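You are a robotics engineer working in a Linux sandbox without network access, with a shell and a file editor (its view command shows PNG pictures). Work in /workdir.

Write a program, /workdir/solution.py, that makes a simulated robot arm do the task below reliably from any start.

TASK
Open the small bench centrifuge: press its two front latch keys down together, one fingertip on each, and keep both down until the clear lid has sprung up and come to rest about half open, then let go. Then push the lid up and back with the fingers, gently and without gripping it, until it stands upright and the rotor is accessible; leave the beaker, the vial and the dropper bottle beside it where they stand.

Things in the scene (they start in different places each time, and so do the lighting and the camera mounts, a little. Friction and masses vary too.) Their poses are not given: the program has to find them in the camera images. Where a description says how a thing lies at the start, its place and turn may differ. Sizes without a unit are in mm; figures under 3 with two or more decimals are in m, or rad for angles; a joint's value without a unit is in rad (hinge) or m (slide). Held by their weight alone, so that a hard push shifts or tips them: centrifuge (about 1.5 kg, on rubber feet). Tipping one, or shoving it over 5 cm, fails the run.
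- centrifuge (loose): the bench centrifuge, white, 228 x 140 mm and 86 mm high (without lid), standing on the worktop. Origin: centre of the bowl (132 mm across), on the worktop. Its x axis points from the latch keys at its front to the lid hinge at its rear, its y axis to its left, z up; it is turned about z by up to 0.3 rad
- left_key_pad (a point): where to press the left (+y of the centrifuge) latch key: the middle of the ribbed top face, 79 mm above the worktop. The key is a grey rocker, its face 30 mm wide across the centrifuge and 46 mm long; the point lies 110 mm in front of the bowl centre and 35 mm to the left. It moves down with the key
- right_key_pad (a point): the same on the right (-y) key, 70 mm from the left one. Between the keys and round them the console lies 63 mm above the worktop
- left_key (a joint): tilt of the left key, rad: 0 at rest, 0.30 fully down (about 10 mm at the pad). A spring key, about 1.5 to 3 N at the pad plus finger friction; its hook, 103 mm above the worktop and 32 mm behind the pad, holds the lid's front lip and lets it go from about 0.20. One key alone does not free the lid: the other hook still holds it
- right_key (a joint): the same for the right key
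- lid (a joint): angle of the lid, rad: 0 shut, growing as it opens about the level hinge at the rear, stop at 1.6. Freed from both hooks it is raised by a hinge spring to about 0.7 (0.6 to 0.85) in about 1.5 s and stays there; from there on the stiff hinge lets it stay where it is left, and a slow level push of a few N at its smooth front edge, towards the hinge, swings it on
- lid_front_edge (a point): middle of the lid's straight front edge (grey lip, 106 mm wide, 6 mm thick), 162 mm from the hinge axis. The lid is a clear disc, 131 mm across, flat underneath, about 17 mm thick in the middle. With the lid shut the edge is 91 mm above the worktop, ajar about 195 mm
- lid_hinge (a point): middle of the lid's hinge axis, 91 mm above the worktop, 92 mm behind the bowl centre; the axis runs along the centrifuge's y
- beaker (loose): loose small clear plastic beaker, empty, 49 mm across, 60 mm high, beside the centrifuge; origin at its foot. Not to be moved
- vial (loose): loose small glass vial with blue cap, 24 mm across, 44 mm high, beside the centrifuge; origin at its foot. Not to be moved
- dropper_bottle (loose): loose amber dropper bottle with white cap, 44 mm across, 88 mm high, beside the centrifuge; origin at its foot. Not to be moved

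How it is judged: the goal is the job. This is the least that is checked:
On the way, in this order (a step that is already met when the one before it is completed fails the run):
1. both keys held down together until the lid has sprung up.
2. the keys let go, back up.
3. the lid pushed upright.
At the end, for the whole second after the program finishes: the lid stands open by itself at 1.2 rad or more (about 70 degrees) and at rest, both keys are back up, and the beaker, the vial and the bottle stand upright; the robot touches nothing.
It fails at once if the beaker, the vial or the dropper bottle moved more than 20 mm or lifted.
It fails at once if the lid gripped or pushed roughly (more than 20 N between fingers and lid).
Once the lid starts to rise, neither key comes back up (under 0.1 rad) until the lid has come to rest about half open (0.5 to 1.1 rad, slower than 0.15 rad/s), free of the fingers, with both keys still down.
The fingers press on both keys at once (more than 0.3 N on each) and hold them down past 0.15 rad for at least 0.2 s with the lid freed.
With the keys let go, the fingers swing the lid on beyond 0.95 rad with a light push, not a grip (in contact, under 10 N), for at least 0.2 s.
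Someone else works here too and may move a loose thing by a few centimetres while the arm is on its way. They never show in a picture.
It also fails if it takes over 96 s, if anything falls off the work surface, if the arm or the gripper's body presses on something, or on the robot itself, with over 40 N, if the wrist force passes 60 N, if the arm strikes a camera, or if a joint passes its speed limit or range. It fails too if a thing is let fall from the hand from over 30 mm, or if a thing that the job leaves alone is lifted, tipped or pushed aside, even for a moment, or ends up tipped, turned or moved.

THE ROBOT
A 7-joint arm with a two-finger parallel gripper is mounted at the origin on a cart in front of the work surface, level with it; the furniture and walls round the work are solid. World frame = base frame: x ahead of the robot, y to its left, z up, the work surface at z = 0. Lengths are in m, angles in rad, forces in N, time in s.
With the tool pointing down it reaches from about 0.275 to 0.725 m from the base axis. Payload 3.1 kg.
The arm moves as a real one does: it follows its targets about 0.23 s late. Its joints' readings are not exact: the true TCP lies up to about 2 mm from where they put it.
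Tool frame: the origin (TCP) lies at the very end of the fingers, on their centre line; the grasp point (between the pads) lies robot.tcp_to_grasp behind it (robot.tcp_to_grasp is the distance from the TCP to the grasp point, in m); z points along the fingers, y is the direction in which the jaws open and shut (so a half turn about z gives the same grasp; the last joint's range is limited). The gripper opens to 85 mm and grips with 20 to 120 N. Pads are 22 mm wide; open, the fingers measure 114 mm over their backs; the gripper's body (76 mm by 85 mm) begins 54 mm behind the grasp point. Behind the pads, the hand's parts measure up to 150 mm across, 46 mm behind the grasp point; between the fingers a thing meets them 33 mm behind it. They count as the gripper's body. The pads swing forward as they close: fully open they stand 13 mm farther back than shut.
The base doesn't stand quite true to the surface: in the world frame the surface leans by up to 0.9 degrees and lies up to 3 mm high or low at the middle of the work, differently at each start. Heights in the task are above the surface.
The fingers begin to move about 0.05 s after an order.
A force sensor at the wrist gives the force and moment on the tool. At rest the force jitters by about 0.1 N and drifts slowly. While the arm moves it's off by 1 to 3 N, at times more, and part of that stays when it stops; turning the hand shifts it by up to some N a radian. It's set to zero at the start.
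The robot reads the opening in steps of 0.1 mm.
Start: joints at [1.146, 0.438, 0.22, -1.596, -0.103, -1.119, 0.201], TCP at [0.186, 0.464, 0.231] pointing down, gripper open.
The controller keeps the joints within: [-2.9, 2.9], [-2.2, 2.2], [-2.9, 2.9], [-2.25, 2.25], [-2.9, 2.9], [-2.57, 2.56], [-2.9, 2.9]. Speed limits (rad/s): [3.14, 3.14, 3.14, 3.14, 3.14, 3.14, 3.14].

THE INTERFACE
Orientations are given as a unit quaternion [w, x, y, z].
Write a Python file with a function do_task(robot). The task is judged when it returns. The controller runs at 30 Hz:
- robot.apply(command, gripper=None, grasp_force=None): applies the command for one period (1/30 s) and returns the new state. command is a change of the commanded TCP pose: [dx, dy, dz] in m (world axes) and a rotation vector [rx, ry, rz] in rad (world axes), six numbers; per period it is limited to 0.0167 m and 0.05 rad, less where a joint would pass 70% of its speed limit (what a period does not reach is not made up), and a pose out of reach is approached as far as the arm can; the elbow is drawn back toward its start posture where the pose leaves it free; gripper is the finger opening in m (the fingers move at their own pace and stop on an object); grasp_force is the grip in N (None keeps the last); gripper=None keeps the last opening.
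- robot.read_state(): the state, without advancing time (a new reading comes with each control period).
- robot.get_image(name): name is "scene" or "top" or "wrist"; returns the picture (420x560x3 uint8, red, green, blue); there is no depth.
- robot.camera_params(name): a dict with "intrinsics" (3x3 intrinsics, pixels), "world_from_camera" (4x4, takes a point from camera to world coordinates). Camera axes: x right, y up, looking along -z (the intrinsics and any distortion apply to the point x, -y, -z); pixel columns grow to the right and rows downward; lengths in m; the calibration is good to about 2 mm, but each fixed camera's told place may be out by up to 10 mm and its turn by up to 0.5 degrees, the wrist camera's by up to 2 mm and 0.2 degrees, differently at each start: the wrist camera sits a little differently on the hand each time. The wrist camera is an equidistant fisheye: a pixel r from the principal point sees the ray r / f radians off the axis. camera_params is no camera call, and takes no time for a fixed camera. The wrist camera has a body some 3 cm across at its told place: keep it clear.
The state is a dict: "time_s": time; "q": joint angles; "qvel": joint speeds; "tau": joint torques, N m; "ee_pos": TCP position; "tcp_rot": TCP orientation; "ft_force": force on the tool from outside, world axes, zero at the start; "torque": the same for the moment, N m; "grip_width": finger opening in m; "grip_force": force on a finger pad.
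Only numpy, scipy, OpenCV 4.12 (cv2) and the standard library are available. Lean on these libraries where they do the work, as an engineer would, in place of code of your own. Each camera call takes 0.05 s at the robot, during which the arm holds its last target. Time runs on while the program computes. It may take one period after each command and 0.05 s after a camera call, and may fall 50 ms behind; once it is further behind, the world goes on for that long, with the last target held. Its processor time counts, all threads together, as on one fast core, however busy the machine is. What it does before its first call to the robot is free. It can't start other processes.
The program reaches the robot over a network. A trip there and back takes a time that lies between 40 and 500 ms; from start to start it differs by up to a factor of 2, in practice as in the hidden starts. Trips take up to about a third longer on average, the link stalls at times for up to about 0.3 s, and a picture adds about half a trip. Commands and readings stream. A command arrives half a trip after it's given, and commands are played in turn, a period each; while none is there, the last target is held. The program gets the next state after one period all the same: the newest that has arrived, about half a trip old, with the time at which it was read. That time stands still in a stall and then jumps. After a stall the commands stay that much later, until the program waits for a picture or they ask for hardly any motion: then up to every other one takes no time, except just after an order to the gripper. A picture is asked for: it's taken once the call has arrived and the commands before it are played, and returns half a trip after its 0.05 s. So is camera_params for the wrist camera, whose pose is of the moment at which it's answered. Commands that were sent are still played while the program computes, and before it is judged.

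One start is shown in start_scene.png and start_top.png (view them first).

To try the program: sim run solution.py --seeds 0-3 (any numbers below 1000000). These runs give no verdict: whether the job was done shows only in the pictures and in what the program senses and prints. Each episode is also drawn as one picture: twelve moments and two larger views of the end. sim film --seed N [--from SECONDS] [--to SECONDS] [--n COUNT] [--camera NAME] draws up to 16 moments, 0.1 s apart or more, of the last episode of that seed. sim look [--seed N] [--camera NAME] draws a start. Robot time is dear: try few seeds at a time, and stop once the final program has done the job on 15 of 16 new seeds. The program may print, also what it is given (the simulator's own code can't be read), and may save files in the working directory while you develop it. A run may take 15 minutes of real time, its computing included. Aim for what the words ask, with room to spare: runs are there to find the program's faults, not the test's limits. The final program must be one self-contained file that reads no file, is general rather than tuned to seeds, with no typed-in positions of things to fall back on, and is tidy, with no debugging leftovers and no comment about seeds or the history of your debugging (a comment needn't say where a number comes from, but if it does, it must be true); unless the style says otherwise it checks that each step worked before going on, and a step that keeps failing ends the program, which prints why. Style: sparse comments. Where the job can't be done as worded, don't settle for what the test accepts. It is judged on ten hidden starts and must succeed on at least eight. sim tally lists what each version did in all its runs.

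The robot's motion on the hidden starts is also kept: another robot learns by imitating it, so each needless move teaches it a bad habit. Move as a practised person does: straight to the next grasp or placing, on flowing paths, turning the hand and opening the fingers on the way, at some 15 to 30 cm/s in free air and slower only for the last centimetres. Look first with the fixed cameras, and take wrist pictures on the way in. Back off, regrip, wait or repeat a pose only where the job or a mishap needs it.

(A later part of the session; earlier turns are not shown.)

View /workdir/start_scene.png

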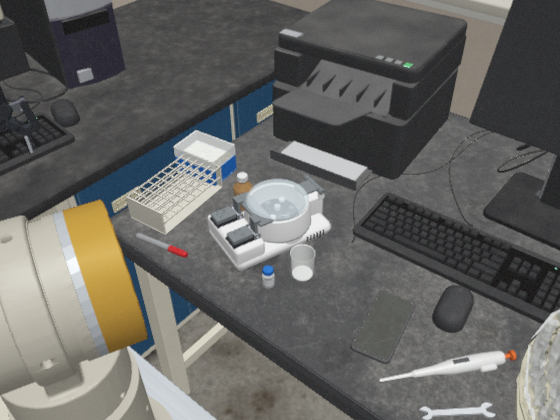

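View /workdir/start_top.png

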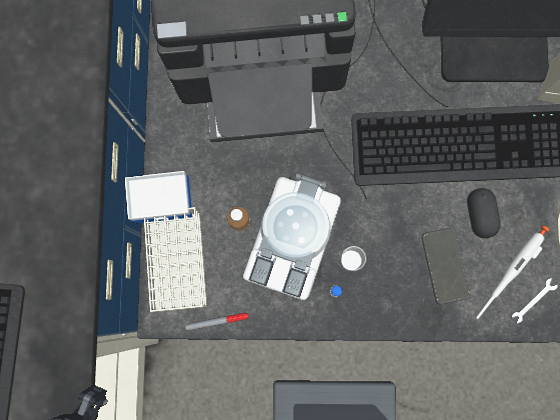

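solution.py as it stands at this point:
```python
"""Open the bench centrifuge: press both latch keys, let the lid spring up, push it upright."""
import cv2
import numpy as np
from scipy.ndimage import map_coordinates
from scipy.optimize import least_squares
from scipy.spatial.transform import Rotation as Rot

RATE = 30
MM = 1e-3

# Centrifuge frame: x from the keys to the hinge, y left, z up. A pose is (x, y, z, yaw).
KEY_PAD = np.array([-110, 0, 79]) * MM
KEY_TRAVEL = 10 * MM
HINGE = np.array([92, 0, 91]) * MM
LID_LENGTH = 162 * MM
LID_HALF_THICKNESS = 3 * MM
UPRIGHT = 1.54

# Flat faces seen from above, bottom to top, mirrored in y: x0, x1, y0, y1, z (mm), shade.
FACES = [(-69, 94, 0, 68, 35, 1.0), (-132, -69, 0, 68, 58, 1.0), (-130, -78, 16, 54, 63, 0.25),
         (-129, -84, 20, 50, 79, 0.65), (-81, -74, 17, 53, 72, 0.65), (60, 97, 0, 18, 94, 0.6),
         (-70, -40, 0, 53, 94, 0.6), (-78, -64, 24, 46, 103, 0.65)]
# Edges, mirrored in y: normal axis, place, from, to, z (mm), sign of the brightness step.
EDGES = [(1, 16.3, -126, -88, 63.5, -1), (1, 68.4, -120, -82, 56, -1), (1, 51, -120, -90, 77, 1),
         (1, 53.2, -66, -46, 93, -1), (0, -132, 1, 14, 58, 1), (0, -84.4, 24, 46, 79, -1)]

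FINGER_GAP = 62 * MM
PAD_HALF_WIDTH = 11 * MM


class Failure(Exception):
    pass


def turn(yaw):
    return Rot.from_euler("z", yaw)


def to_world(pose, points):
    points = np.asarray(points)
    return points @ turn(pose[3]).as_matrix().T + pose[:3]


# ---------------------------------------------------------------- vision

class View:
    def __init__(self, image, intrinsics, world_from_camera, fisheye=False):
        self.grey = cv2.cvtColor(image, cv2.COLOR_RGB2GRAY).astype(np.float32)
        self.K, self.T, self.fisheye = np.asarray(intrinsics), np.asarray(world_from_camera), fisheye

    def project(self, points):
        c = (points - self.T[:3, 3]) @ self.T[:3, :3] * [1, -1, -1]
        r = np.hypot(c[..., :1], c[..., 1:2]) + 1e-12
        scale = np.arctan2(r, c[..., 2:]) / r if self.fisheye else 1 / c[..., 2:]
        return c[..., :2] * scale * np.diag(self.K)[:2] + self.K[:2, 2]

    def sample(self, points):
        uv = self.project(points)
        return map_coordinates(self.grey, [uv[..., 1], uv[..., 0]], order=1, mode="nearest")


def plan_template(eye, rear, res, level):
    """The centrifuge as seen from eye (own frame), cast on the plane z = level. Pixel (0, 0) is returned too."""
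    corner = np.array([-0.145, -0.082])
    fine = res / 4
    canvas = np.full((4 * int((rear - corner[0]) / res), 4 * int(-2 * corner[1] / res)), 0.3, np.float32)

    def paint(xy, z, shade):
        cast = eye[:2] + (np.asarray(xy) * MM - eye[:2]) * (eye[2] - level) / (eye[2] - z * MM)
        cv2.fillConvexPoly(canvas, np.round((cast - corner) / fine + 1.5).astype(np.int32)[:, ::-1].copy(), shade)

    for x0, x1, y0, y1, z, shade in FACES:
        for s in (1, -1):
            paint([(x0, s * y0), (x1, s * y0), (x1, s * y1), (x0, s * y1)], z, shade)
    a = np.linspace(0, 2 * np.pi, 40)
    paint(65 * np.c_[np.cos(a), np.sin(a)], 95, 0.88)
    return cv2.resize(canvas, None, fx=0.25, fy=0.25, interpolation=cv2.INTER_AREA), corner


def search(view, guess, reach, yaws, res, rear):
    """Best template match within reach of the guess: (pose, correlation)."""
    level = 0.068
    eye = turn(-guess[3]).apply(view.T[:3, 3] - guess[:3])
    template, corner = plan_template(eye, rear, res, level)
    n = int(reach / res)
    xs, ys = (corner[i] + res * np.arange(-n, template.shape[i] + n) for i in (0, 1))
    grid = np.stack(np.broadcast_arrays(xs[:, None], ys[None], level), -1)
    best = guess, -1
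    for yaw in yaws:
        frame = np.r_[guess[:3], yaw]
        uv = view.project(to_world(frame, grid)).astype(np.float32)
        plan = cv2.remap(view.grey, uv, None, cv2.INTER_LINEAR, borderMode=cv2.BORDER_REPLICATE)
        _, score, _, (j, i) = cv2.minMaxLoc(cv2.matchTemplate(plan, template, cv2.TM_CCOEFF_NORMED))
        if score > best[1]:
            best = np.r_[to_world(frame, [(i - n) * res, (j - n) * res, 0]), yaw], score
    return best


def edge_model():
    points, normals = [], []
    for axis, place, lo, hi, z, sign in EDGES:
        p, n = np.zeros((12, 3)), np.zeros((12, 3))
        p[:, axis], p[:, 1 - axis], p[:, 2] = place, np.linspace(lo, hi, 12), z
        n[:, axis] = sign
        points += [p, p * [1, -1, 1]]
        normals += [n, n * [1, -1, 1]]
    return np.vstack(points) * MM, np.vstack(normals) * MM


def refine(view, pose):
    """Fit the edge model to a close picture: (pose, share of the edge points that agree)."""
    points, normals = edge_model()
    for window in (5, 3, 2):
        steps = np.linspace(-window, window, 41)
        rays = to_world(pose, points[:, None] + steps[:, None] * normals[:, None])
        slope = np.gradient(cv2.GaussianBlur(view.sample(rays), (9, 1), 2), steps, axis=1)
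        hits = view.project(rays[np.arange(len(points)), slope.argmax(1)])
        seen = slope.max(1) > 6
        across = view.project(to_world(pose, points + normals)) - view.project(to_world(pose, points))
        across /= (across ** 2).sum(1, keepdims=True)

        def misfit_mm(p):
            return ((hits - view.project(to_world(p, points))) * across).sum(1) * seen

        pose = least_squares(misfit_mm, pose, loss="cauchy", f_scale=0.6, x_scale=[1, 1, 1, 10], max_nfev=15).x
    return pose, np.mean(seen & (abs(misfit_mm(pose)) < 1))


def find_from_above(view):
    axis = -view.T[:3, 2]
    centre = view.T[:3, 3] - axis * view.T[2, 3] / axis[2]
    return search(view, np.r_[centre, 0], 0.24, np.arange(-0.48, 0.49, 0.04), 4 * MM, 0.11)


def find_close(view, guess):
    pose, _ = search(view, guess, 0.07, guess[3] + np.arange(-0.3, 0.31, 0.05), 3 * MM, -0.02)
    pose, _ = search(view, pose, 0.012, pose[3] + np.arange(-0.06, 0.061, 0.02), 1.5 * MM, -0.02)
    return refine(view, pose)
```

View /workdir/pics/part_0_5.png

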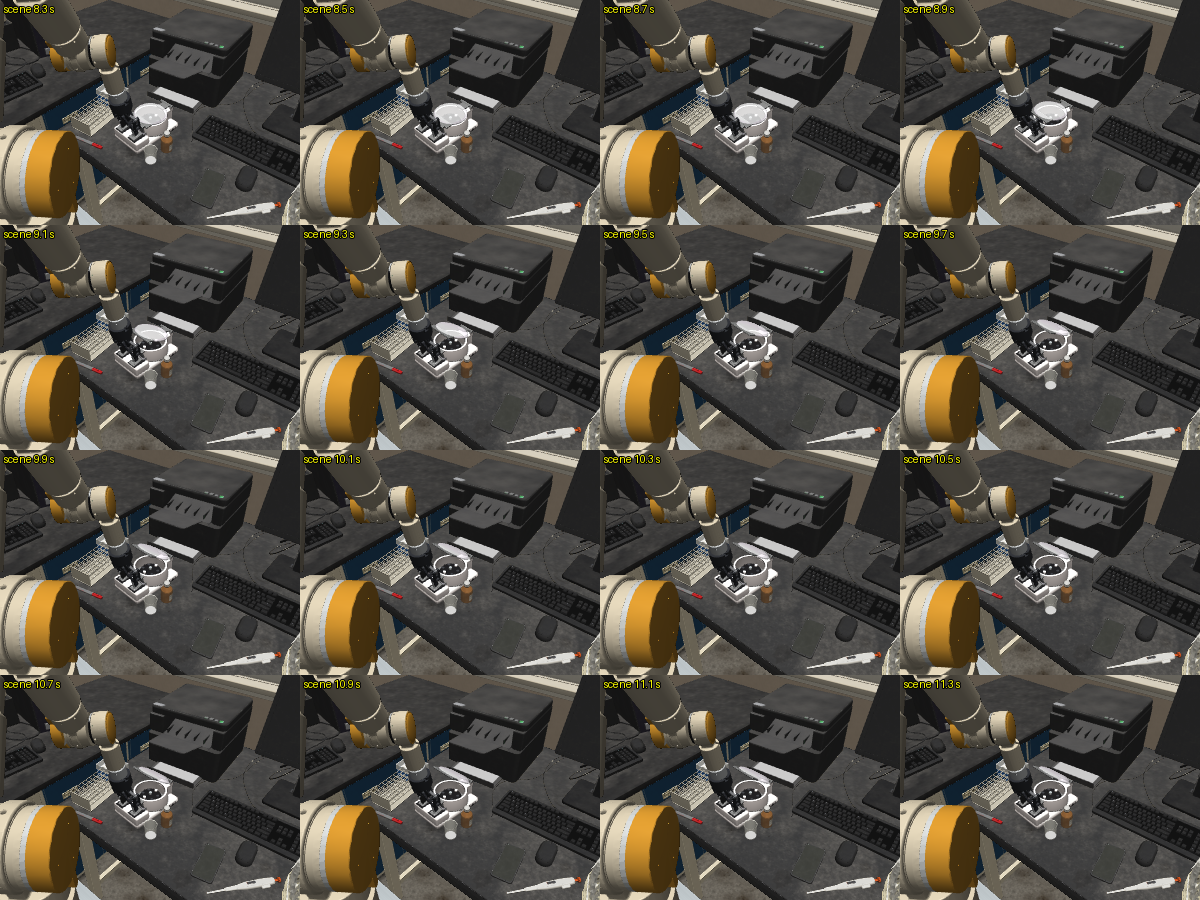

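```bash
cd /workdir; python3 - <<'E'
s=open('vis.py').read()
s=s.replace('''from scipy.ndimage import map_coordinates
''','''from scipy.interpolate import CubicSpline
from scipy.ndimage import map_coordinates, uniform_filter1d
''')
s=s.replace('''KEY_PAD = np.array([-110, 0, 79]) * MM
KEY_TRAVEL = 10 * MM
''','''KEY_PAD = np.array([-110, 0, 79]) * MM
KEY_PIVOT = np.array([-77.5, 0, 65]) * MM
KEY_DOWN = 0.265  # past the hooks' release at 0.20, short of the hard stop at 0.30
LOOK_POINT = np.array([-125, 0, 130]) * MM
''')
s=s.replace("LID_HALF_THICKNESS = 3 * MM\nUPRIGHT = 1.54","LID_HALF_THICKNESS = 3 * MM\nUPRIGHT = 1.55")
s=s.replace('''PAD_HALF_WIDTH = 11 * MM
''','''PAD_HALF_WIDTH = 11 * MM
TIP_SETBACK = 3.2 * MM  # fingertips behind the TCP at FINGER_GAP
TOUCH_FORCE = 1.1
KEY_STOP_FORCE = 12.0
LID_FORCE_LIMIT = 8.0
''')
s=s.replace("np.arange(-0.48, 0.49, 0.04)","np.arange(-0.6, 0.61, 0.05)")
s=s.replace('''def to_world(pose, points):
    points = np.asarray(points)
    return points @ turn(pose[3]).as_matrix().T + pose[:3]
''','''def to_world(pose, points):
    return np.asarray(points) @ turn(pose[3]).as_matrix().T + pose[:3]


def to_local(pose, point):
    return turn(-pose[3]).apply(point - pose[:3])


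def lid_point(angle, radius=LID_LENGTH, above=0.0, y=0.0):
    """Point of the lid, radius from the hinge and above its middle plane, in the centrifuge frame."""
    c, s = np.cos(angle), np.sin(angle)
    return HINGE + np.stack(np.broadcast_arrays(above * s - radius * c, y, above * c + radius * s), -1)
''')
s=s.replace("eye = turn(-guess[3]).apply(view.T[:3, 3] - guess[:3])","eye = to_local(guess, view.T[:3, 3])")
s+='''

def rotor_uncovered(view, pose):
    """The rotor looks pale through the lid and dark without it."""
    patch = np.mgrid[-8:9:4, -10:11:4, 0:1].reshape(3, -1).T
    rotor, console = (np.median(view.sample(to_world(pose, (patch + centre) * MM)))
                      for centre in ([-24, 0, 60], [-100, 0, 63]))
    return rotor < 0.6 * console


def lid_moved(before, after, pose):
    swing = lid_point(np.linspace(0.3, 1.1, 60)[:, None], y=np.linspace(-0.05, 0.05, 40))
    a, b = (cv2.GaussianBlur(v.sample(to_world(pose, swing)), (0, 0), 1) for v in (before, after))
    return np.mean(abs(a - b) > 12) > 0.01


def lid_angle(view, pose):
    """Angle of the raised lid, from its straight lip seen from above; None if there is no lip."""
    angles = np.arange(0.9, 1.7, 0.01)
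    face, beside = (view.sample(to_world(pose, lid_point(angles[:, None], LID_LENGTH - 2 * MM, above * MM,
                                                         np.linspace(-0.05, 0.05, 41))))
                    for above in (-1.5, -4.5))
    contrast = np.percentile(abs(face - beside), 25, axis=1)
    return angles[np.argmax(contrast > 0.5 * contrast.max())] if contrast.max() > 15 else None


# ---------------------------------------------------------------- arm

class Arm:
    """Keeps the commanded pose, since the robot takes only changes of it."""

    def __init__(self, robot):
        self.robot = robot
        self.fixed = {"top": robot.camera_params("top")}
        self.wrist = robot.camera_params("wrist")
        self.anchor()
        self.hand_from_camera = np.linalg.inv(self.measured_pose()) @ self.wrist["world_from_camera"]
        self.lag_ticks = 15

    def anchor(self):
        """At rest, take the measured pose as the commanded one."""
        self.state = self.robot.read_state()
        self.pos = np.array(self.state["ee_pos"])
        self.rot = Rot.from_quat(self.state["tcp_rot"], scalar_first=True)

    def measured_pose(self):
        T = np.eye(4)
        T[:3, :3] = Rot.from_quat(self.state["tcp_rot"], scalar_first=True).as_matrix()
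        T[:3, 3] = self.state["ee_pos"]
        return T

    def force(self):
        return np.array(self.state["ft_force"])

    def look(self, camera):
        image = self.robot.get_image(camera)
        self.state = self.robot.read_state()
        if camera == "wrist":
            return View(image, self.wrist["intrinsics"], self.measured_pose() @ self.hand_from_camera, True)
        return View(image, self.fixed[camera]["intrinsics"], self.fixed[camera]["world_from_camera"])

    def step(self, pos, rot=None):
        rot = self.rot if rot is None else rot
        command = np.r_[pos - self.pos, (rot * self.rot.inv()).as_rotvec()]
        self.state = self.robot.apply(command, gripper=FINGER_GAP)
        self.pos, self.rot = np.array(pos), rot

    def hold(self, seconds):
        for _ in range(round(seconds * RATE)):
            self.step(self.pos)

    def follow(self, points, speeds, rot=None, end_speed=0.0, accel=0.5, force_limit=np.inf):
        """Spline through the points, at most speeds[i] on the way to points[i]. False if the force stopped it."""
        points = np.vstack([self.pos, points])
        knots = np.r_[0, np.cumsum(np.linalg.norm(np.diff(points, axis=0), axis=1) + 1e-6)]
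        s = np.linspace(0, knots[-1], 300)
        cap = np.broadcast_to(speeds, len(points) - 1)[np.searchsorted(knots[1:-1], s)].astype(float)
        cap[0], cap[-1] = 0.0, end_speed
        v = np.sqrt((cap ** 2 + 2 * accel * abs(s[:, None] - s)).min(1))
        t = np.r_[0, np.cumsum(2 * np.diff(s) / (v[1:] + v[:-1]))]
        ticks = np.interp(np.arange(1, t[-1] * RATE + 1) / RATE, t, s)
        ticks = np.cumsum(np.convolve(np.diff(ticks, prepend=0), np.ones(3) / 3))
        path = CubicSpline(knots, points, bc_type="natural")(ticks)

        start_rot, start_force = self.rot, self.force()
        swing = np.zeros(3) if rot is None else (rot * start_rot.inv()).as_rotvec()
        measured, forces = [], []
        for pos, share in zip(path, ticks / knots[-1]):
            self.step(pos, Rot.from_rotvec(share * swing) * start_rot)
            measured.append(self.state["ee_pos"])
            forces.append(np.linalg.norm(self.force() - start_force))
            if len(forces) >= 3 and min(forces[-3:]) > force_limit:
                return False
        if len(path) > 45:
            gaps = [np.linalg.norm(measured[k:] - path[:-k], axis=1).mean() for k in range(6, 31)]
            self.lag_ticks = 6 + int(np.argmin(gaps))
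        return True


# ---------------------------------------------------------------- task

def choose_tilt(pose):
    """Lean the hand back, which keeps its camera out of the lid's swing, as far as the elbow allows."""
    reach = np.hypot(*to_world(pose, KEY_PAD)[:2])
    return float(np.clip((reach - 0.315) / 0.36, 0.12, 0.30))


def hand_rotation(pose, tilt):
    return Rot.from_euler("ZYX", [pose[3], -tilt, np.pi])


def finger_point(tilt, side, back):
    """From the TCP to a point on the fingers' lid-side (+1) or robot-side (-1) flank, back from the tip."""
    across, along = np.array([np.cos(tilt), 0, np.sin(tilt)]), np.array([np.sin(tilt), 0, -np.cos(tilt)])
    return side * PAD_HALF_WIDTH * across - (TIP_SETBACK + back) * along


def tcp_on_keys(tilt, key_angle):
    """TCP, in the centrifuge frame, at which the fingertips hold the keys at key_angle without sliding."""
    corners = np.array([finger_point(tilt, side, 0) for side in (-1, 1)])
    rock = Rot.from_euler("y", -key_angle)
    touch = KEY_PAD + [corners[0, 0] + 1 * MM, 0, 0]
    tcp = KEY_PIVOT + rock.apply(touch - KEY_PIVOT) - corners[0]
    normal = rock.apply([0, 0, 1])
    return tcp + [0, 0, max(0.0, (corners[0] - corners[1]) @ normal) / normal[2]]


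def tcp_on_lid(tilt, angle):
    """TCP at which the fingers' flanks, or at last their tips, touch the lid's lip from below."""
    overlap = 17 * MM
    tip_ahead = overlap * max(0.0, -np.cos(angle + tilt))
    return lid_point(angle, above=-LID_HALF_THICKNESS - tip_ahead) - finger_point(tilt, 1, overlap)


def find_centrifuge(arm):
    for _ in range(3):
        pose, score = find_from_above(arm.look("top"))
        if score > 0.65:
            return pose
    raise Failure("the centrifuge is not to be seen in the top picture")


def approach_keys(arm, pose):
    """Go above the keys and measure the centrifuge's pose from there."""
    for _ in range(4):
        arm.follow([to_world(pose, LOOK_POINT)], 0.28, hand_rotation(pose, choose_tilt(pose)))
        arm.hold(0.27)
        seen, agreement = find_close(arm.look("wrist"), pose)
        arm.anchor()
        if agreement > 0.65 and abs(seen[2]) < 0.015:
            return seen
        pose = find_centrifuge(arm)
    raise Failure("the keys are not to be made out in the wrist picture")


def press_keys(arm, pose, tilt):
    """Feel where the keys begin and press a set depth from there; the link is too slow to feel for their stop.

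    Returns the force in free air, or None if the keys were not where they were seen.
    """
    up = to_world(pose, tcp_on_keys(tilt, 0))
    stroke = to_world(pose, tcp_on_keys(tilt, KEY_DOWN)) - up
    depth, speed, doubt = -stroke[2], 0.013, 4 * MM
    if not arm.follow([up + turn(pose[3]).apply([-0.003, 0, 0.024]), up + [0, 0, 0.007]], [0.14, 0.07],
                      hand_rotation(pose, tilt), end_speed=speed, accel=0.35, force_limit=KEY_STOP_FORCE):
        return None

    lag = arm.lag_ticks + 2
    sent = [arm.pos[2]] * lag
    heights, forces, free, settled = [], [], arm.force(), 0
    for _ in range(6 * RATE):
        z = arm.state["ee_pos"][2]
        heights.append(z)
        forces.append(arm.force())
        if z > up[2] + doubt:
            free = np.median(forces[-8:], axis=0)
        load = np.array(forces)[:, 2] - free[2]
        if load[-1] > KEY_STOP_FORCE:
            arm.step(np.r_[arm.pos[:2], sent[2 - lag]])
            return free if z < up[2] - doubt else None
        touch = heights[np.argmin(np.cumsum(np.clip(load, 0, 2 * TOUCH_FORCE) - TOUCH_FORCE))]
        touch = np.clip(touch, up[2] - doubt, up[2] + doubt)
        on_its_way = sent[-lag] - sent[-1]
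        to_go = z - on_its_way - (touch - depth)
        settled = settled + 1 if to_go < 0.3 * MM else 0
        if settled > lag:
            break
        next_z = arm.pos[2] - np.clip(0.3 * to_go, 0, speed / RATE)
        share = np.clip((up[2] - next_z) / depth, 0, 1)
        read_at = arm.state["time_s"]
        arm.step(np.r_[up[:2] + share * stroke[:2], next_z])
        sent.append(next_z)
        while arm.state["time_s"] == read_at:
            arm.step(arm.pos)
    return free if np.median(load[-5:]) > TOUCH_FORCE else None


def await_lid(arm, pose, free):
    """Keep the keys down until the lid is up and at rest, pressing a little deeper if it stays shut."""
    for _ in range(4):
        arm.hold(0.3)
        if rotor_uncovered(arm.look("wrist"), pose):
            break
        arm.hold(0.6)
        if rotor_uncovered(arm.look("wrist"), pose):
            break
        if arm.force()[2] - free[2] < KEY_STOP_FORCE:
            arm.follow([arm.pos - [0, 0, 0.8 * MM]], 0.005)
            arm.hold(0.5)
    else:
        return False
    before = arm.look("top")
    for _ in range(10):
        arm.hold(0.1)
        after = arm.look("top")
        if not lid_moved(before, after, pose):
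            return True
        before = after
    raise Failure("the lid does not come to rest")


def unlatch(arm, pose):
    for _ in range(3):
        pose = approach_keys(arm, pose)
        tilt = choose_tilt(pose)
        free = press_keys(arm, pose, tilt)
        if free is not None and await_lid(arm, pose, free):
            return pose, tilt, free
        print("the lid stayed shut; looking again")
        arm.follow([arm.pos + [0, 0, 0.025]], 0.1)
    raise Failure("the keys do not free the lid")


def release_keys(arm, pose, tilt, free):
    """Rise off the keys and over their hooks, up to just under the lid's lip."""
    off_keys = to_local(pose, arm.pos) + [0.003, 0, 0.016]
    way = [off_keys, [-0.092, 0, 0.112], tcp_on_lid(tilt, 0.5)]
    return list(to_world(pose, way)), [0.08, 0.16, 0.16]


def push_lid(arm, pose, tilt, way, speeds, start):
    """Run on along the lip's arc, which meets the lid wherever it rests, then draw back and measure it."""
    arc = [to_world(pose, tcp_on_lid(tilt, a)) for a in np.linspace(start, UPRIGHT, 12)[1:]]
    gentle = arm.follow(way + arc, speeds + [0.075] * len(arc), accel=0.3, force_limit=LID_FORCE_LIMIT)
    arm.hold(0.1)
    arm.follow([arm.pos + turn(pose[3]).apply([-0.04, 0, 0])], 0.15)
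    if not gentle:
        raise Failure("the lid resists a light push")
    arm.hold(0.27)
    return lid_angle(arm.look("wrist"), pose)


def open_centrifuge(arm):
    pose, tilt, free = unlatch(arm, find_centrifuge(arm))
    way, speeds = release_keys(arm, pose, tilt, free)
    start = 0.5
    for _ in range(3):
        angle = push_lid(arm, pose, tilt, way, speeds, start)
        if angle is not None and angle > 1.4:
            print(f"the lid stands open at {angle:.2f} rad")
            return
        start = 0.5 if angle is None else angle - 0.15
        way = [to_world(pose, lid_point(start, 0.2, -0.04)), to_world(pose, tcp_on_lid(tilt, start))]
        speeds = [0.15, 0.1]
    raise Failure("the lid does not stay upright")


def do_task(robot):
    try:
        open_centrifuge(Arm(robot))
    except Failure as reason:
        print("stopped:", reason)
'''
s=s.replace("import map_coordinates, uniform_filter1d","import map_coordinates")
s=s.replace("accel=0.3, force_limit=LID_FORCE_LIMIT","accel=0.3, force_limit=LID_FORCE_LIMIT")
open('solution.py','w').write(s)
E
cat > tail.py <<'E'


import pickle,time
_D={'log':[],'pics':[],'ev':[]}
_step=Arm.step
def _s(self,pos,rot=None):
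    _step(self,pos,rot);_D['log'].append((self.pos,self.state))
Arm.step=_s
_look=Arm.look
def _l(self,c):
    v=_look(self,c);_D['pics'].append((c,self.state['time_s'],v.grey.astype('u1'),v.K,v.T));return v
Arm.look=_l
def _w(n):
    f=globals()[n]
    def g(*a):
        i=len(_D['log']);r=f(*a);_D['ev'].append((n,i,len(_D['log']),r))
        print(n,_D['pics'][-1][1] if i==len(_D['log']) else _D['log'][-1][1]['time_s'],r,a[0].lag_ticks if n=='press_keys' else '');return r
    globals()[n]=g
for _n in 'find_from_above find_close press_keys rotor_uncovered lid_moved push_lid'.split(): _w(_n)
_do=do_task
def do_task(robot):
    np.set_printoptions(precision=3,suppress=True)
    try: _do(robot)
    finally:
        n=f'/workdir/d/s_{time.time():.3f}.pkl';print(n);pickle.dump(_D,open(n,'wb'))
E
python3 -c "
from solution import *
for t in (.12,.2,.3): print([ (tcp_on_keys(t,a)*1e3).round(1) for a in (0,.2,.265,.3)], tcp_on_lid(t,.5),tcp_on_lid(t,1.55))"
```

```text
[array([-109. ,    0. ,   77.1]), array([-110.9,    0. ,   70.2]), array([-111.2,    0. ,   68.7]), array([-111.2,    0. ,   68. ])] [-0.06010936  0.          0.14466262] [0.07544584 0.         0.231496  ]
[array([-109.,    0.,   78.]), array([-110.9,    0. ,   69.2]), array([-111.2,    0. ,   67.8]), array([-111.2,    0. ,   67. ])] [-0.05837426  0.          0.14405148] [0.07583475 0.         0.23085687]
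[array([-109. ,    0. ,   79.2]), array([-110.9,    0. ,   70.4]), array([-111.2,    0. ,   67.5]), array([-111.2,    0. ,   65.9])] [-0.05614584  0.          0.14348567] [0.07640867 0.         0.23025664]
```

```bash
cd /workdir; cat solution.py tail.py > dev.py; sim run dev.py --seeds 6-9
cat > an.py <<'E'
import pickle,glob,sys
from solution import *
np.set_printoptions(precision=1,suppress=True,linewidth=170)
for f in sorted(glob.glob('d/s_*'))[-int(sys.argv[1]):]:
    D=pickle.load(open(f,'rb'));x=[e for e in D['ev'] if e[0]=='find_close'][-1][3][0];L=lambda p:to_local(x,p)*1e3
    e=[e for e in D['ev'] if e[0]=='press_keys'][-1];pl=[e for e in D['ev'] if e[0]=='push_lid']
    t=choose_tilt(x);print(f,'tilt',round(t,2),'up',tcp_on_keys(t,0)*1e3)
    free=e[3] if e[3] is not None else 0
    if len(sys.argv)>2:
      for p,s in D['log'][e[1]+20:(pl[0][1] if pl else -1):3]: print(round(s['time_s'],2),L(p),L(s['ee_pos']),turn(-x[3]).apply(s['ft_force']-free))
    S=D['log'][e[1]+20:e[2]];z=np.array([L(s['ee_pos'])[2] for p,s in S]);ld=np.array([(s['ft_force']-free)[2] for p,s in S])
    tz=z[np.argmin(np.cumsum(np.clip(ld,0,2.2)-1.1))];h=D['log'][pl[0][1]][1] if pl else D['log'][-1][1]
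    Q=np.array([s['q'] for p,s in D['log']])
    print('  touch %.1f depth %.1f'%(tz,tz-L(h['ee_pos'])[2]),'hold',turn(-x[3]).apply(h['ft_force']-free),'q4 %.3f q6 %.2f'%(Q[:,3].min(),Q[:,5].max()),'push F',max(np.linalg.norm(s['ft_force']-free) for p,s in D['log'][pl[0][1]+45:]).round(1) if pl else '')
E
python3 an.py 4 v
```

```text
seed 6: ran (17.23 s, 0.06 s of it while the program computed)
  peaks (forces smoothed over 0.04 s; joint_speed as a share of its limit): {'wrist_N': 7.17, 'joint_speed': 0.19}
  printed:
    find_from_above 0.7333 (array([ 0.536,  0.131,  0.   , -0.1  ]), 0.8801212906837463) 
    find_close 3.8083 (array([ 0.539,  0.131,  0.003, -0.105]), np.float64(1.0)) 
    press_keys 7.8667 [ 0.327 -0.31  -0.099] 24
    rotor_uncovered 8.7833 True 
    lid_moved 9.9917 True 
    lid_moved 10.6667 False 
    push_lid 15.0583 1.5300000000000007 
    the lid stands open at 1.53 rad
    /workdir/d/s_1799214657.989.pkl
seed 7: ran (12.17 s, 0.07 s of it while the program computed)
  peaks (forces smoothed over 0.04 s; joint_speed as a share of its limit): {'wrist_N': 12.18, 'joint_speed': 0.21}
  printed:
    find_from_above 0.4583 (array([ 0.54,  0.09,  0.  , -0.4 ]), 0.9008859992027283) 
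    find_close 3.3083 (array([ 0.542,  0.092,  0.001, -0.418]), np.float64(0.9375)) 
    press_keys 6.8083 [-0.209  0.107  0.225] 14
    rotor_uncovered 7.4833 True 
    lid_moved 8.3167 True 
    lid_moved 8.775 True 
    lid_moved 9.25 False 
    stopped: the lid resists a light push
    /workdir/d/s_1799214654.804.pkl
seed 8: ran (12.44 s, 0.06 s of it while the program computed)
  peaks (forces smoothed over 0.04 s; joint_speed as a share of its limit): {'wrist_N': 11.83, 'joint_speed': 0.18}
  printed:
    find_from_above 0.5 (array([ 0.527,  0.096,  0.   , -0.15 ]), 0.888275146484375) 
    find_close 3.4667 (array([ 0.532,  0.1  ,  0.   , -0.145]), np.float64(0.9236111111111112)) 
    press_keys 6.9417 [0.086 0.84  0.058] 14
    rotor_uncovered 7.6667 True 
    lid_moved 8.5 True 
    lid_moved 8.95 True 
    lid_moved 9.45 False 
    stopped: the lid resists a light push
    /workdir/d/s_1799214655.595.pkl
seed 9: ran (15.85 s, 0.06 s of it while the program computed)
  peaks (forces smoothed over 0.04 s; joint_speed as a share of its limit): {'wrist_N': 6.69, 'joint_speed': 0.19}
  printed:
    find_from_above 0.525 (array([0.529, 0.137, 0.   , 0.2  ]), 0.8669371604919434) 
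    find_close 3.4583 (array([ 0.521,  0.13 , -0.001,  0.21 ]), np.float64(1.0)) 
    press_keys 6.8917 [ 0.103 -0.317  0.028] 15
    rotor_uncovered 7.6167 True 
    lid_moved 8.5667 True 
    lid_moved 9.0833 True 
    lid_moved 9.6 False 
    push_lid 14.0 1.5200000000000005 
    the lid stands open at 1.52 rad
    /workdir/d/s_1799214658.846.pkl
seed 6 drawn, picture: /workdir/pics/film_12_6.png
seed 7 drawn, picture: /workdir/pics/film_12_7.png
seed 8 drawn, picture: /workdir/pics/film_12_8.png
seed 9 drawn, picture: /workdir/pics/film_12_9.png
4 run
d/s_1799214654.804.pkl tilt 0.3 up [-109.     0.    79.2]
4.01 [-109.4    0.1   89.2] [-120.4   -3.6  118.4] [0.7 0.2 0.3]
4.11 [-109.     0.    86.4] [-117.4   -4.3  110.1] [ 0.2 -2.  -1.1]
4.2 [-109.    -0.    85.3] [-114.2   -2.8  103.5] [ 0.6 -1.3 -0.1]
4.31 [-109.   -0.   84.] [-111.7   -1.6   96.4] [ 0.2 -0.2 -0. ]
4.41 [-109.    -0.    82.7] [-110.3   -0.9   90.8] [ 1.  -0.6 -0.4]
4.51 [-109.    -0.    81.4] [-109.5   -0.2   87.6] [ 0.2 -0.2 -0.5]
4.61 [-109.    -0.    80.1] [-109.     0.6   86. ] [-0.3 -0.1 -0.1]
4.7 [-109.1   -0.    78.8] [-108.5    1.3   84.8] [ 0.5 -0.3  0.2]
4.81 [-109.3   -0.    77.5] [-108.4    1.6   83.3] [-0.   0.2  0.5]
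4.9 [-109.5   -0.    76.2] [-108.8    0.6   81.7] [ 0.1 -0.8 -0.1]
5.01 [-109.8   -0.    74.9] [-109.     0.1   80. ] [ 0.1 -0.1  0.3]
5.11 [-110.    -0.    73.6] [-109.2   -0.1   78.6] [ 0.4 -0.1  0.1]
5.21 [-110.3   -0.    72.3] [-109.4   -0.2   77.3] [ 0.5 -0.4 -0.2]
5.3 [-110.5   -0.    71. ] [-109.6   -0.4   76. ] [ 0.2 -0.9 -0.3]
5.41 [-110.7    0.    69.7] [-109.7   -0.4   74.7] [-0.5  0.   1.1]
5.51 [-111.    -0.    68.4] [-109.9   -0.5   73.4] [-2.3  0.7  3. ]
5.61 [-111.2   -0.    67.1] [-110.1   -0.5   72. ] [-3.3  1.   2.4]
5.71 [-111.2   -0.    65.9] [-110.2   -0.6   70.7] [-3.5  1.2  3. ]
5.81 [-111.2   -0.    65.3] [-110.2   -0.7   69.5] [-4.3  1.6  3.4]
5.91 [-111.2   -0.    65.1] [-110.3   -0.7   68.2] [-4.   2.1  3.3]
6.01 [-111.2   -0.    65. ] [-110.5   -0.7   66.9] [-4.   2.6  3.8]
6.11 [-111.2   -0.    65. ] [-110.6   -0.7   65.7] [-4.   2.4  3.3]
6.21 [-111.2   -0.    64.8] [-110.6   -0.7   64.9] [-4.4  3.   3.4]
6.31 [-111.2   -0.    64.5] [-110.6   -0.7   64.5] [-4.5  2.7  3.7]
6.41 [-111.2   -0.    64.4] [-110.6   -0.7   64.3] [-4.5  2.7  3.7]
6.51 [-111.2   -0.    64.3] [-110.6   -0.6   64.1] [-4.6  2.7  4. ]
6.6 [-111.2   -0.    64.3] [-110.7   -0.6   64. ] [-4.4  2.6  4.3]
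6.7 [-111.2   -0.    64.3] [-110.7   -0.6   63.8] [-5.1  2.7  5.8]
6.81 [-111.2   -0.    64.3] [-110.7   -0.6   63.7] [-5.9  2.5  7.8]
6.91 [-111.2   -0.    64.3] [-110.7   -0.6   63.6] [-6.1  2.6  8.7]
7.0 [-111.2   -0.    64.3] [-110.7   -0.6   63.6] [-6.1  2.4  9.1]
7.09 [-111.2   -0.    64.3] [-110.7   -0.6   63.6] [-6.1  2.4  9.3]
7.94 [-111.2   -0.    64.3] [-110.7   -0.6   63.5] [-5.3  2.6 10.4]
8.41 [-111.2   -0.    64.3] [-110.7   -0.6   63.5] [-5.4  2.7 10.5]
8.88 [-111.2   -0.    64.3] [-110.7   -0.6   63.5] [-5.   2.6 10.8]
9.35 [-111.     0.    65.2] [-110.7   -0.6   63.5] [-4.9  2.6 10.8]
9.43 [-110.5   -0.    68.6] [-110.7   -0.6   63.5] [-5.   2.5 10.7]
9.53 [-109.4   -0.    74.9] [-110.7   -0.6   63.5] [-4.9  2.5 10.7]
9.65 [-107.5   -0.    83. ] [-110.7   -0.6   63.5] [-4.9  2.5 10.8]
9.74 [-104.    0.   93.] [-110.7   -0.6   63.5] [-4.9  2.5 10.7]
9.84 [-97.5  -0.  105. ] [-110.8   -0.8   63.8] [1.1 5.3 3.9]
9.94 [-90.9   0.  113.1] [-112.4   -3.9   67.1] [ 2.2 -0.2  1.9]
10.05 [-91.    0.  113.1] [-111.6   -2.3   75.9] [-0.3 -0.8 -0.9]
10.15 [-93.6   0.  113.1] [-107.3   -0.2   86.9] [-0.1 -0.7 -0.9]
10.25 [-101.1    0.   113.1] [-99.9  -1.1  99.2] [ 0.1  0.2 -0.5]
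10.35 [-113.1    0.   113.1] [-94.2  -0.7 107.5] [-0.  -0.2 -0.8]
10.45 [-123.9    0.   113.1] [-92.8  -0.8 110.1] [ 0.9 -0.1 -0. ]
10.53 [-129.7    0.   113.1] [-93.2  -0.6 111.1] [ 0.1 -0.6  0.2]
  touch 74.7 depth -37.0 hold [-0.1  0.2  1.7] q4 -2.000 q6 -0.23 push F 
d/s_1799214655.595.pkl tilt 0.3 up [-109.     0.    79.2]
4.16 [-109.4    0.1   90.1] [-123.4   -5.5  120.7] [-0.6 -0.9 -0.4]
4.26 [-109.     0.    86.6] [-117.9   -3.2  113.5] [ 0.4 -0.4 -1. ]
4.37 [-109.     0.    85.8] [-113.8   -2.4  105.3] [-0.5  0.5 -0.4]
4.46 [-109.     0.    84.5] [-111.6   -2.1   99.2] [ 0.4 -1.1  0.1]
4.56 [-109.     0.    83.2] [-109.8   -1.3   93.3] [0.1 0.4 0. ]
4.66 [-109.     0.    81.9] [-108.8   -0.8   89.1] [ 0.2 -0.  -0.1]
4.75 [-109.     0.    80.6] [-108.2   -0.5   87.2] [ 0.2  0.  -0.6]
4.86 [-109.     0.    79.3] [-107.8   -0.2   85.6] [0.3 0.1 0.5]
4.96 [-109.2    0.    78. ] [-107.7   -0.    84.2] [-0.6  0.1 -0. ]
5.05 [-109.5   -0.    76.7] [-107.7    0.    82.9] [-0.3 -0.3  0.1]
5.14 [-109.7    0.    75.4] [-107.7   -0.    81.6] [ 0.  -0.5 -0. ]
5.26 [-109.9    0.    74.1] [-107.7   -0.1   80. ] [ 0.1  0.1 -0.2]
5.36 [-110.2   -0.    72.8] [-108.4   -0.7   78.5] [-0.2 -0.9 -0.3]
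5.46 [-110.4    0.    71.5] [-108.7   -0.8   77.2] [ 0.1 -0.4  0.1]
5.56 [-110.7    0.    70.2] [-108.9   -0.8   76. ] [-0.8 -0.2  2.1]
5.65 [-110.9   -0.    68.9] [-109.2   -0.9   74.7] [-1.3 -0.1  2. ]
5.76 [-111.1   -0.    67.6] [-109.5   -0.9   73.3] [-1.2  0.2  2.3]
5.86 [-111.2   -0.    66.3] [-109.7   -0.9   72. ] [-1.1  0.4  2.6]
5.95 [-111.2   -0.    65.6] [-109.9   -0.9   70.8] [-1.   0.7  2.9]
6.04 [-111.2   -0.    65.4] [-110.1   -0.9   69.6] [-1.5  0.3  2.6]
6.16 [-111.2   -0.    65.2] [-110.3   -0.9   68.1] [-0.2  0.5  3. ]
6.26 [-111.2   -0.    65.2] [-110.4   -0.9   66.9] [0.2 0.2 3.2]
6.36 [-111.2   -0.    65.1] [-110.5   -0.9   66. ] [1.4 0.4 3. ]
6.46 [-111.2   -0.    64.8] [-110.5   -0.9   65.5] [2.  0.3 3.2]
6.56 [-111.2   -0.    64.7] [-110.9   -1.1   65.1] [1.8 0.7 3.1]
6.66 [-111.2   -0.    64.7] [-111.2   -1.2   64.8] [1.5 0.7 3.3]
6.76 [-111.2   -0.    64.7] [-111.5   -1.4   64.5] [1.7 1.1 3.4]
6.86 [-111.2   -0.    64.7] [-111.8   -1.6   64.2] [1.4 0.7 3.5]
6.94 [-111.2   -0.    64.7] [-112.    -1.8   63.9] [1.4 1.  3.6]
7.06 [-111.2   -0.    64.7] [-112.    -1.7   63.8] [-1.3 -0.8  4.7]
7.16 [-111.2   -0.    64.7] [-112.    -1.6   63.7] [-2.6 -1.9  6. ]
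7.26 [-111.2   -0.    64.7] [-112.    -1.6   63.7] [-2.8 -2.5  6.6]
8.12 [-111.2   -0.    64.7] [-112.    -1.5   63.5] [-4.  -5.   9.8]
8.6 [-111.2   -0.    64.7] [-112.    -1.5   63.5] [-4.4 -4.2  9.8]
9.07 [-111.2   -0.    64.7] [-112.    -1.5   63.5] [-4.9 -3.9 10. ]
9.54 [-111.    -0.    65.6] [-112.    -1.5   63.5] [-4.9 -3.7 10.1]
9.65 [-110.5   -0.    68.9] [-112.    -1.5   63.5] [-5.1 -3.6 10.1]
9.75 [-109.4   -0.    75.3] [-112.    -1.5   63.5] [-5.  -3.6 10.1]
9.85 [-107.5   -0.    83.3] [-112.    -1.5   63.5] [-5.2 -3.5 10. ]
9.94 [-103.9    0.    93.4] [-112.    -1.6   63.6] [-4.3 -2.   9.2]
10.04 [-97.3  -0.  105.3] [-112.    -1.8   63.8] [-3.6  2.   5.5]
10.15 [-86.8  -0.  117. ] [-111.5   -2.7   67. ] [-2.3  2.5  2.1]
10.25 [-86.8  -0.  117. ] [-109.5   -3.7   75. ] [-0.4  0.9  1.9]
10.35 [-88.1  -0.  117. ] [-106.    -2.9   84.9] [ 0.6  0.3 -0.9]
10.46 [-93.9  -0.  117. ] [-101.6   -0.4   96.4] [-0.9  0.2 -1.3]
10.56 [-104.7   -0.   117. ] [-94.3   1.6 107.1] [-0.1 -0.2  0.6]
10.66 [-116.7   -0.   117. ] [-89.6   1.4 113. ] [0.1 0.7 0.8]
10.74 [-124.1   -0.   117. ] [-89.1   0.  114.5] [ 0.6 -0.7 -0. ]
10.85 [-126.7   -0.   117. ] [-88.8  -0.8 116.5] [ 1.4 -0.1  0. ]
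  touch 76.2 depth -40.6 hold [ 0.9 -0.  -0.8] q4 -2.130 q6 -0.10 push F 
d/s_1799214657.989.pkl tilt 0.3 up [-109.     0.    79.2]
4.51 [-109.5   -0.    89.9] [-124.2   -3.4  128.5] [-0.3 -1.1  0.9]
4.59 [-109.    -0.    86.6] [-123.    -3.7  124.1] [-0.7 -0.6  0.8]
4.71 [-109.    -0.    85.8] [-119.3   -3.3  115.6] [-0.6 -0.3  1.5]
4.8 [-109.    -0.    84.5] [-115.2   -2.5  108.6] [0.7 0.3 0.6]
4.89 [-109.    -0.    83.2] [-112.7   -2.3  102. ] [ 0.6  0.3 -0.3]
5.01 [-109.    -0.    81.9] [-110.7   -2.    94.6] [0.7 0.1 0.2]
5.11 [-109.    -0.    80.6] [-109.8   -1.7   89.6] [ 0.9 -0.4 -0.8]
5.18 [-109.    -0.    79.3] [-109.4   -1.6   87.5] [-0.4 -0.6 -0.4]
5.31 [-109.2    0.    78. ] [-108.9   -1.2   85.6] [-0.2  0.1 -0. ]
5.4 [-109.5   -0.    76.7] [-108.7   -0.9   84.3] [-0.1 -0.2  0.3]
5.51 [-109.7    0.    75.4] [-108.6   -0.8   82.8] [ 0.  -0.1  1.1]
5.6 [-109.9    0.    74.5] [-108.5   -0.8   81.6] [-0.2 -0.4  0.5]
5.71 [-110.1    0.    73.3] [-108.3   -0.7   80.2] [-0.1  0.   0.3]
5.8 [-110.3   -0.    72. ] [-108.3   -0.6   79.1] [-0.7 -0.1  0.3]
5.9 [-110.6    0.    70.7] [-108.1   -0.4   77.9] [-0.   0.1  0.2]
6.01 [-110.8   -0.    69.4] [-108.1   -0.3   76.6] [-1.2 -0.   1.4]
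6.11 [-110.9    0.    68.7] [-108.2   -0.3   75.5] [-3.1  0.   3. ]
6.21 [-111.     0.    68.3] [-108.4   -0.4   74.4] [-3.1  1.1  3.7]
6.3 [-111.1    0.    68. ] [-108.7   -0.6   73.2] [-2.8  2.5  3.4]
6.41 [-111.1   -0.    68. ] [-109.    -0.6   71.7] [-2.   3.3  3. ]
6.51 [-111.1   -0.    68. ] [-109.2   -0.8   70.4] [-1.1  3.3  2.8]
6.61 [-111.1   -0.    68. ] [-109.4   -1.1   69.3] [0.1 2.4 2.8]
6.71 [-111.1   -0.    68. ] [-109.7   -1.5   68.5] [0.8 2.4 3.1]
6.81 [-111.1   -0.    67.7] [-110.    -1.7   68. ] [1.5 2.  3.6]
6.9 [-111.2    0.    67.2] [-110.2   -1.9   67.6] [1.4 1.3 3.3]
7.01 [-111.2    0.    66.7] [-110.8   -1.8   67.3] [ 1.5 -0.2  3.4]
7.11 [-111.2    0.    66.5] [-111.3   -1.6   67.1] [ 1.2 -0.8  3.6]
7.18 [-111.2    0.    66.4] [-111.6   -1.5   66.9] [ 1.7 -1.3  3.2]
7.31 [-111.2    0.    66.4] [-112.    -1.3   66.7] [ 1.6 -0.9  3.6]
7.41 [-111.2    0.    66.4] [-112.1   -1.4   66.4] [1.8 0.7 3.8]
7.51 [-111.2    0.    66.4] [-112.5   -1.7   65.9] [1.2 1.3 3.3]
7.61 [-111.2    0.    66.4] [-112.5   -1.7   65.6] [-0.8  1.2  3.5]
7.71 [-111.2    0.    66.4] [-112.4   -1.7   65.4] [-2.4  1.7  3.7]
7.81 [-111.2    0.    66.4] [-112.3   -1.7   65.3] [-3.9  1.7  3.7]
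7.9 [-111.2    0.    66.4] [-112.3   -1.7   65.3] [-5.2  1.5  3.7]
8.0 [-111.2    0.    66.4] [-112.3   -1.7   65.3] [-5.9  1.6  3.7]
8.1 [-111.2    0.    66.4] [-112.2   -1.7   65.3] [-6.2  1.5  3.8]
9.36 [-111.2    0.    66.4] [-112.    -1.8   65.4] [-6.4  0.6  3.7]
10.04 [-111.2    0.    66.4] [-111.9   -1.7   65.4] [-5.7  0.5  3.6]
  touch 77.1 depth 11.5 hold [-6.3  0.4  3.9] q4 -2.087 q6 -0.14 push F 3.0
d/s_1799214658.846.pkl tilt 0.3 up [-109.     0.    79.2]
4.16 [-109.5   -0.1   88.8] [-113.8    3.4  122.4] [ 0.2 -0.1  0.9]
4.26 [-109.    -0.    86.3] [-113.4    1.5  114.3] [ 0.2  0.3 -0.2]
4.36 [-109.     0.    85.3] [-112.9   -0.1  105.9] [-0.4  0.3 -0.3]
4.43 [-109.    0.   84.] [-112.    -0.7  100.4] [-0.1  0.6 -0.7]
4.55 [-109.     0.    82.7] [-110.8   -0.9   93. ] [0.  0.1 0.3]
4.66 [-109.     0.    81.4] [-110.1   -0.9   88.4] [-0.1 -0.  -0.5]
4.75 [-109.     0.    80.1] [-109.6   -0.8   86.4] [ 0.  -0.4 -0.3]
4.86 [-109.1    0.    78.8] [-109.2   -0.6   84.8] [-0.2  0.1 -0.3]
4.96 [-109.3    0.    77.5] [-109.1   -0.6   83.4] [-0.4  0.3  0. ]
5.05 [-109.5    0.    76.2] [-109.2   -0.6   82.1] [-0.2 -0.1 -0.4]
5.16 [-109.8    0.    74.9] [-109.2   -0.6   80.6] [-0.4 -0.3 -0.1]
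5.26 [-110.     0.    73.6] [-109.3   -0.7   79.2] [-0.3 -0.2 -0.4]
5.36 [-110.3   -0.    72.3] [-109.4   -0.7   77.9] [0.2 0.1 0.8]
5.46 [-110.5    0.    71. ] [-109.7   -0.7   76.6] [-0.6 -0.1  2.1]
5.55 [-110.7   -0.    69.7] [-109.9   -0.7   75.4] [-0.9  0.1  2.5]
5.65 [-111.    -0.    68.5] [-110.2   -0.8   74. ] [-1.7  0.2  2.6]
5.76 [-111.1   -0.    67.9] [-110.5   -0.8   72.6] [-1.2 -0.1  2.6]
5.86 [-111.1   -0.    67.6] [-110.6   -0.8   71.3] [-1.4  0.2  2.3]
5.96 [-111.2   -0.    67.5] [-110.8   -0.8   70.1] [-1.1  0.1  2.6]
6.03 [-111.2   -0.    67.4] [-110.9   -0.8   69.1] [-0.5  0.1  2.8]
6.16 [-111.2   -0.    67.3] [-111.    -0.8   67.9] [-0.3 -0.3  2.7]
6.25 [-111.2   -0.    67. ] [-111.    -0.8   67.5] [ 0.1 -0.2  2.8]
6.36 [-111.2   -0.    66.7] [-111.    -0.8   67.2] [ 0.6 -0.3  2.8]
6.46 [-111.2   -0.    66.7] [-111.1   -0.8   67. ] [ 1.6 -0.6  2.9]
6.55 [-111.2   -0.    66.6] [-111.2   -0.7   66.9] [ 2.2 -0.1  3. ]
6.64 [-111.2   -0.    66.6] [-111.5   -0.8   66.6] [2.  0.5 3. ]
6.76 [-111.2   -0.    66.6] [-111.9   -0.9   66.1] [1.9 0.6 2.9]
6.86 [-111.2   -0.    66.6] [-112.2   -0.9   65.9] [1.8 0.6 3. ]
6.94 [-111.2   -0.    66.6] [-112.3   -1.    65.8] [1.8 0.3 3.1]
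7.06 [-111.2   -0.    66.6] [-112.5   -1.    65.6] [1.9 0.2 3.1]
7.13 [-111.2   -0.    66.6] [-112.6   -1.    65.6] [1.8 0.2 2.8]
8.1 [-111.2   -0.    66.6] [-112.4   -0.8   65.5] [-5.5 -2.5  2.9]
8.63 [-111.2   -0.    66.6] [-112.4   -0.8   65.5] [-5.3 -2.5  3. ]
9.15 [-111.2   -0.    66.6] [-112.2   -0.7   65.5] [-5.6 -2.3  3.1]
  touch 77.9 depth 12.3 hold [-5.4 -2.5  3.2] q4 -2.208 q6 -0.05 push F 3.1
```

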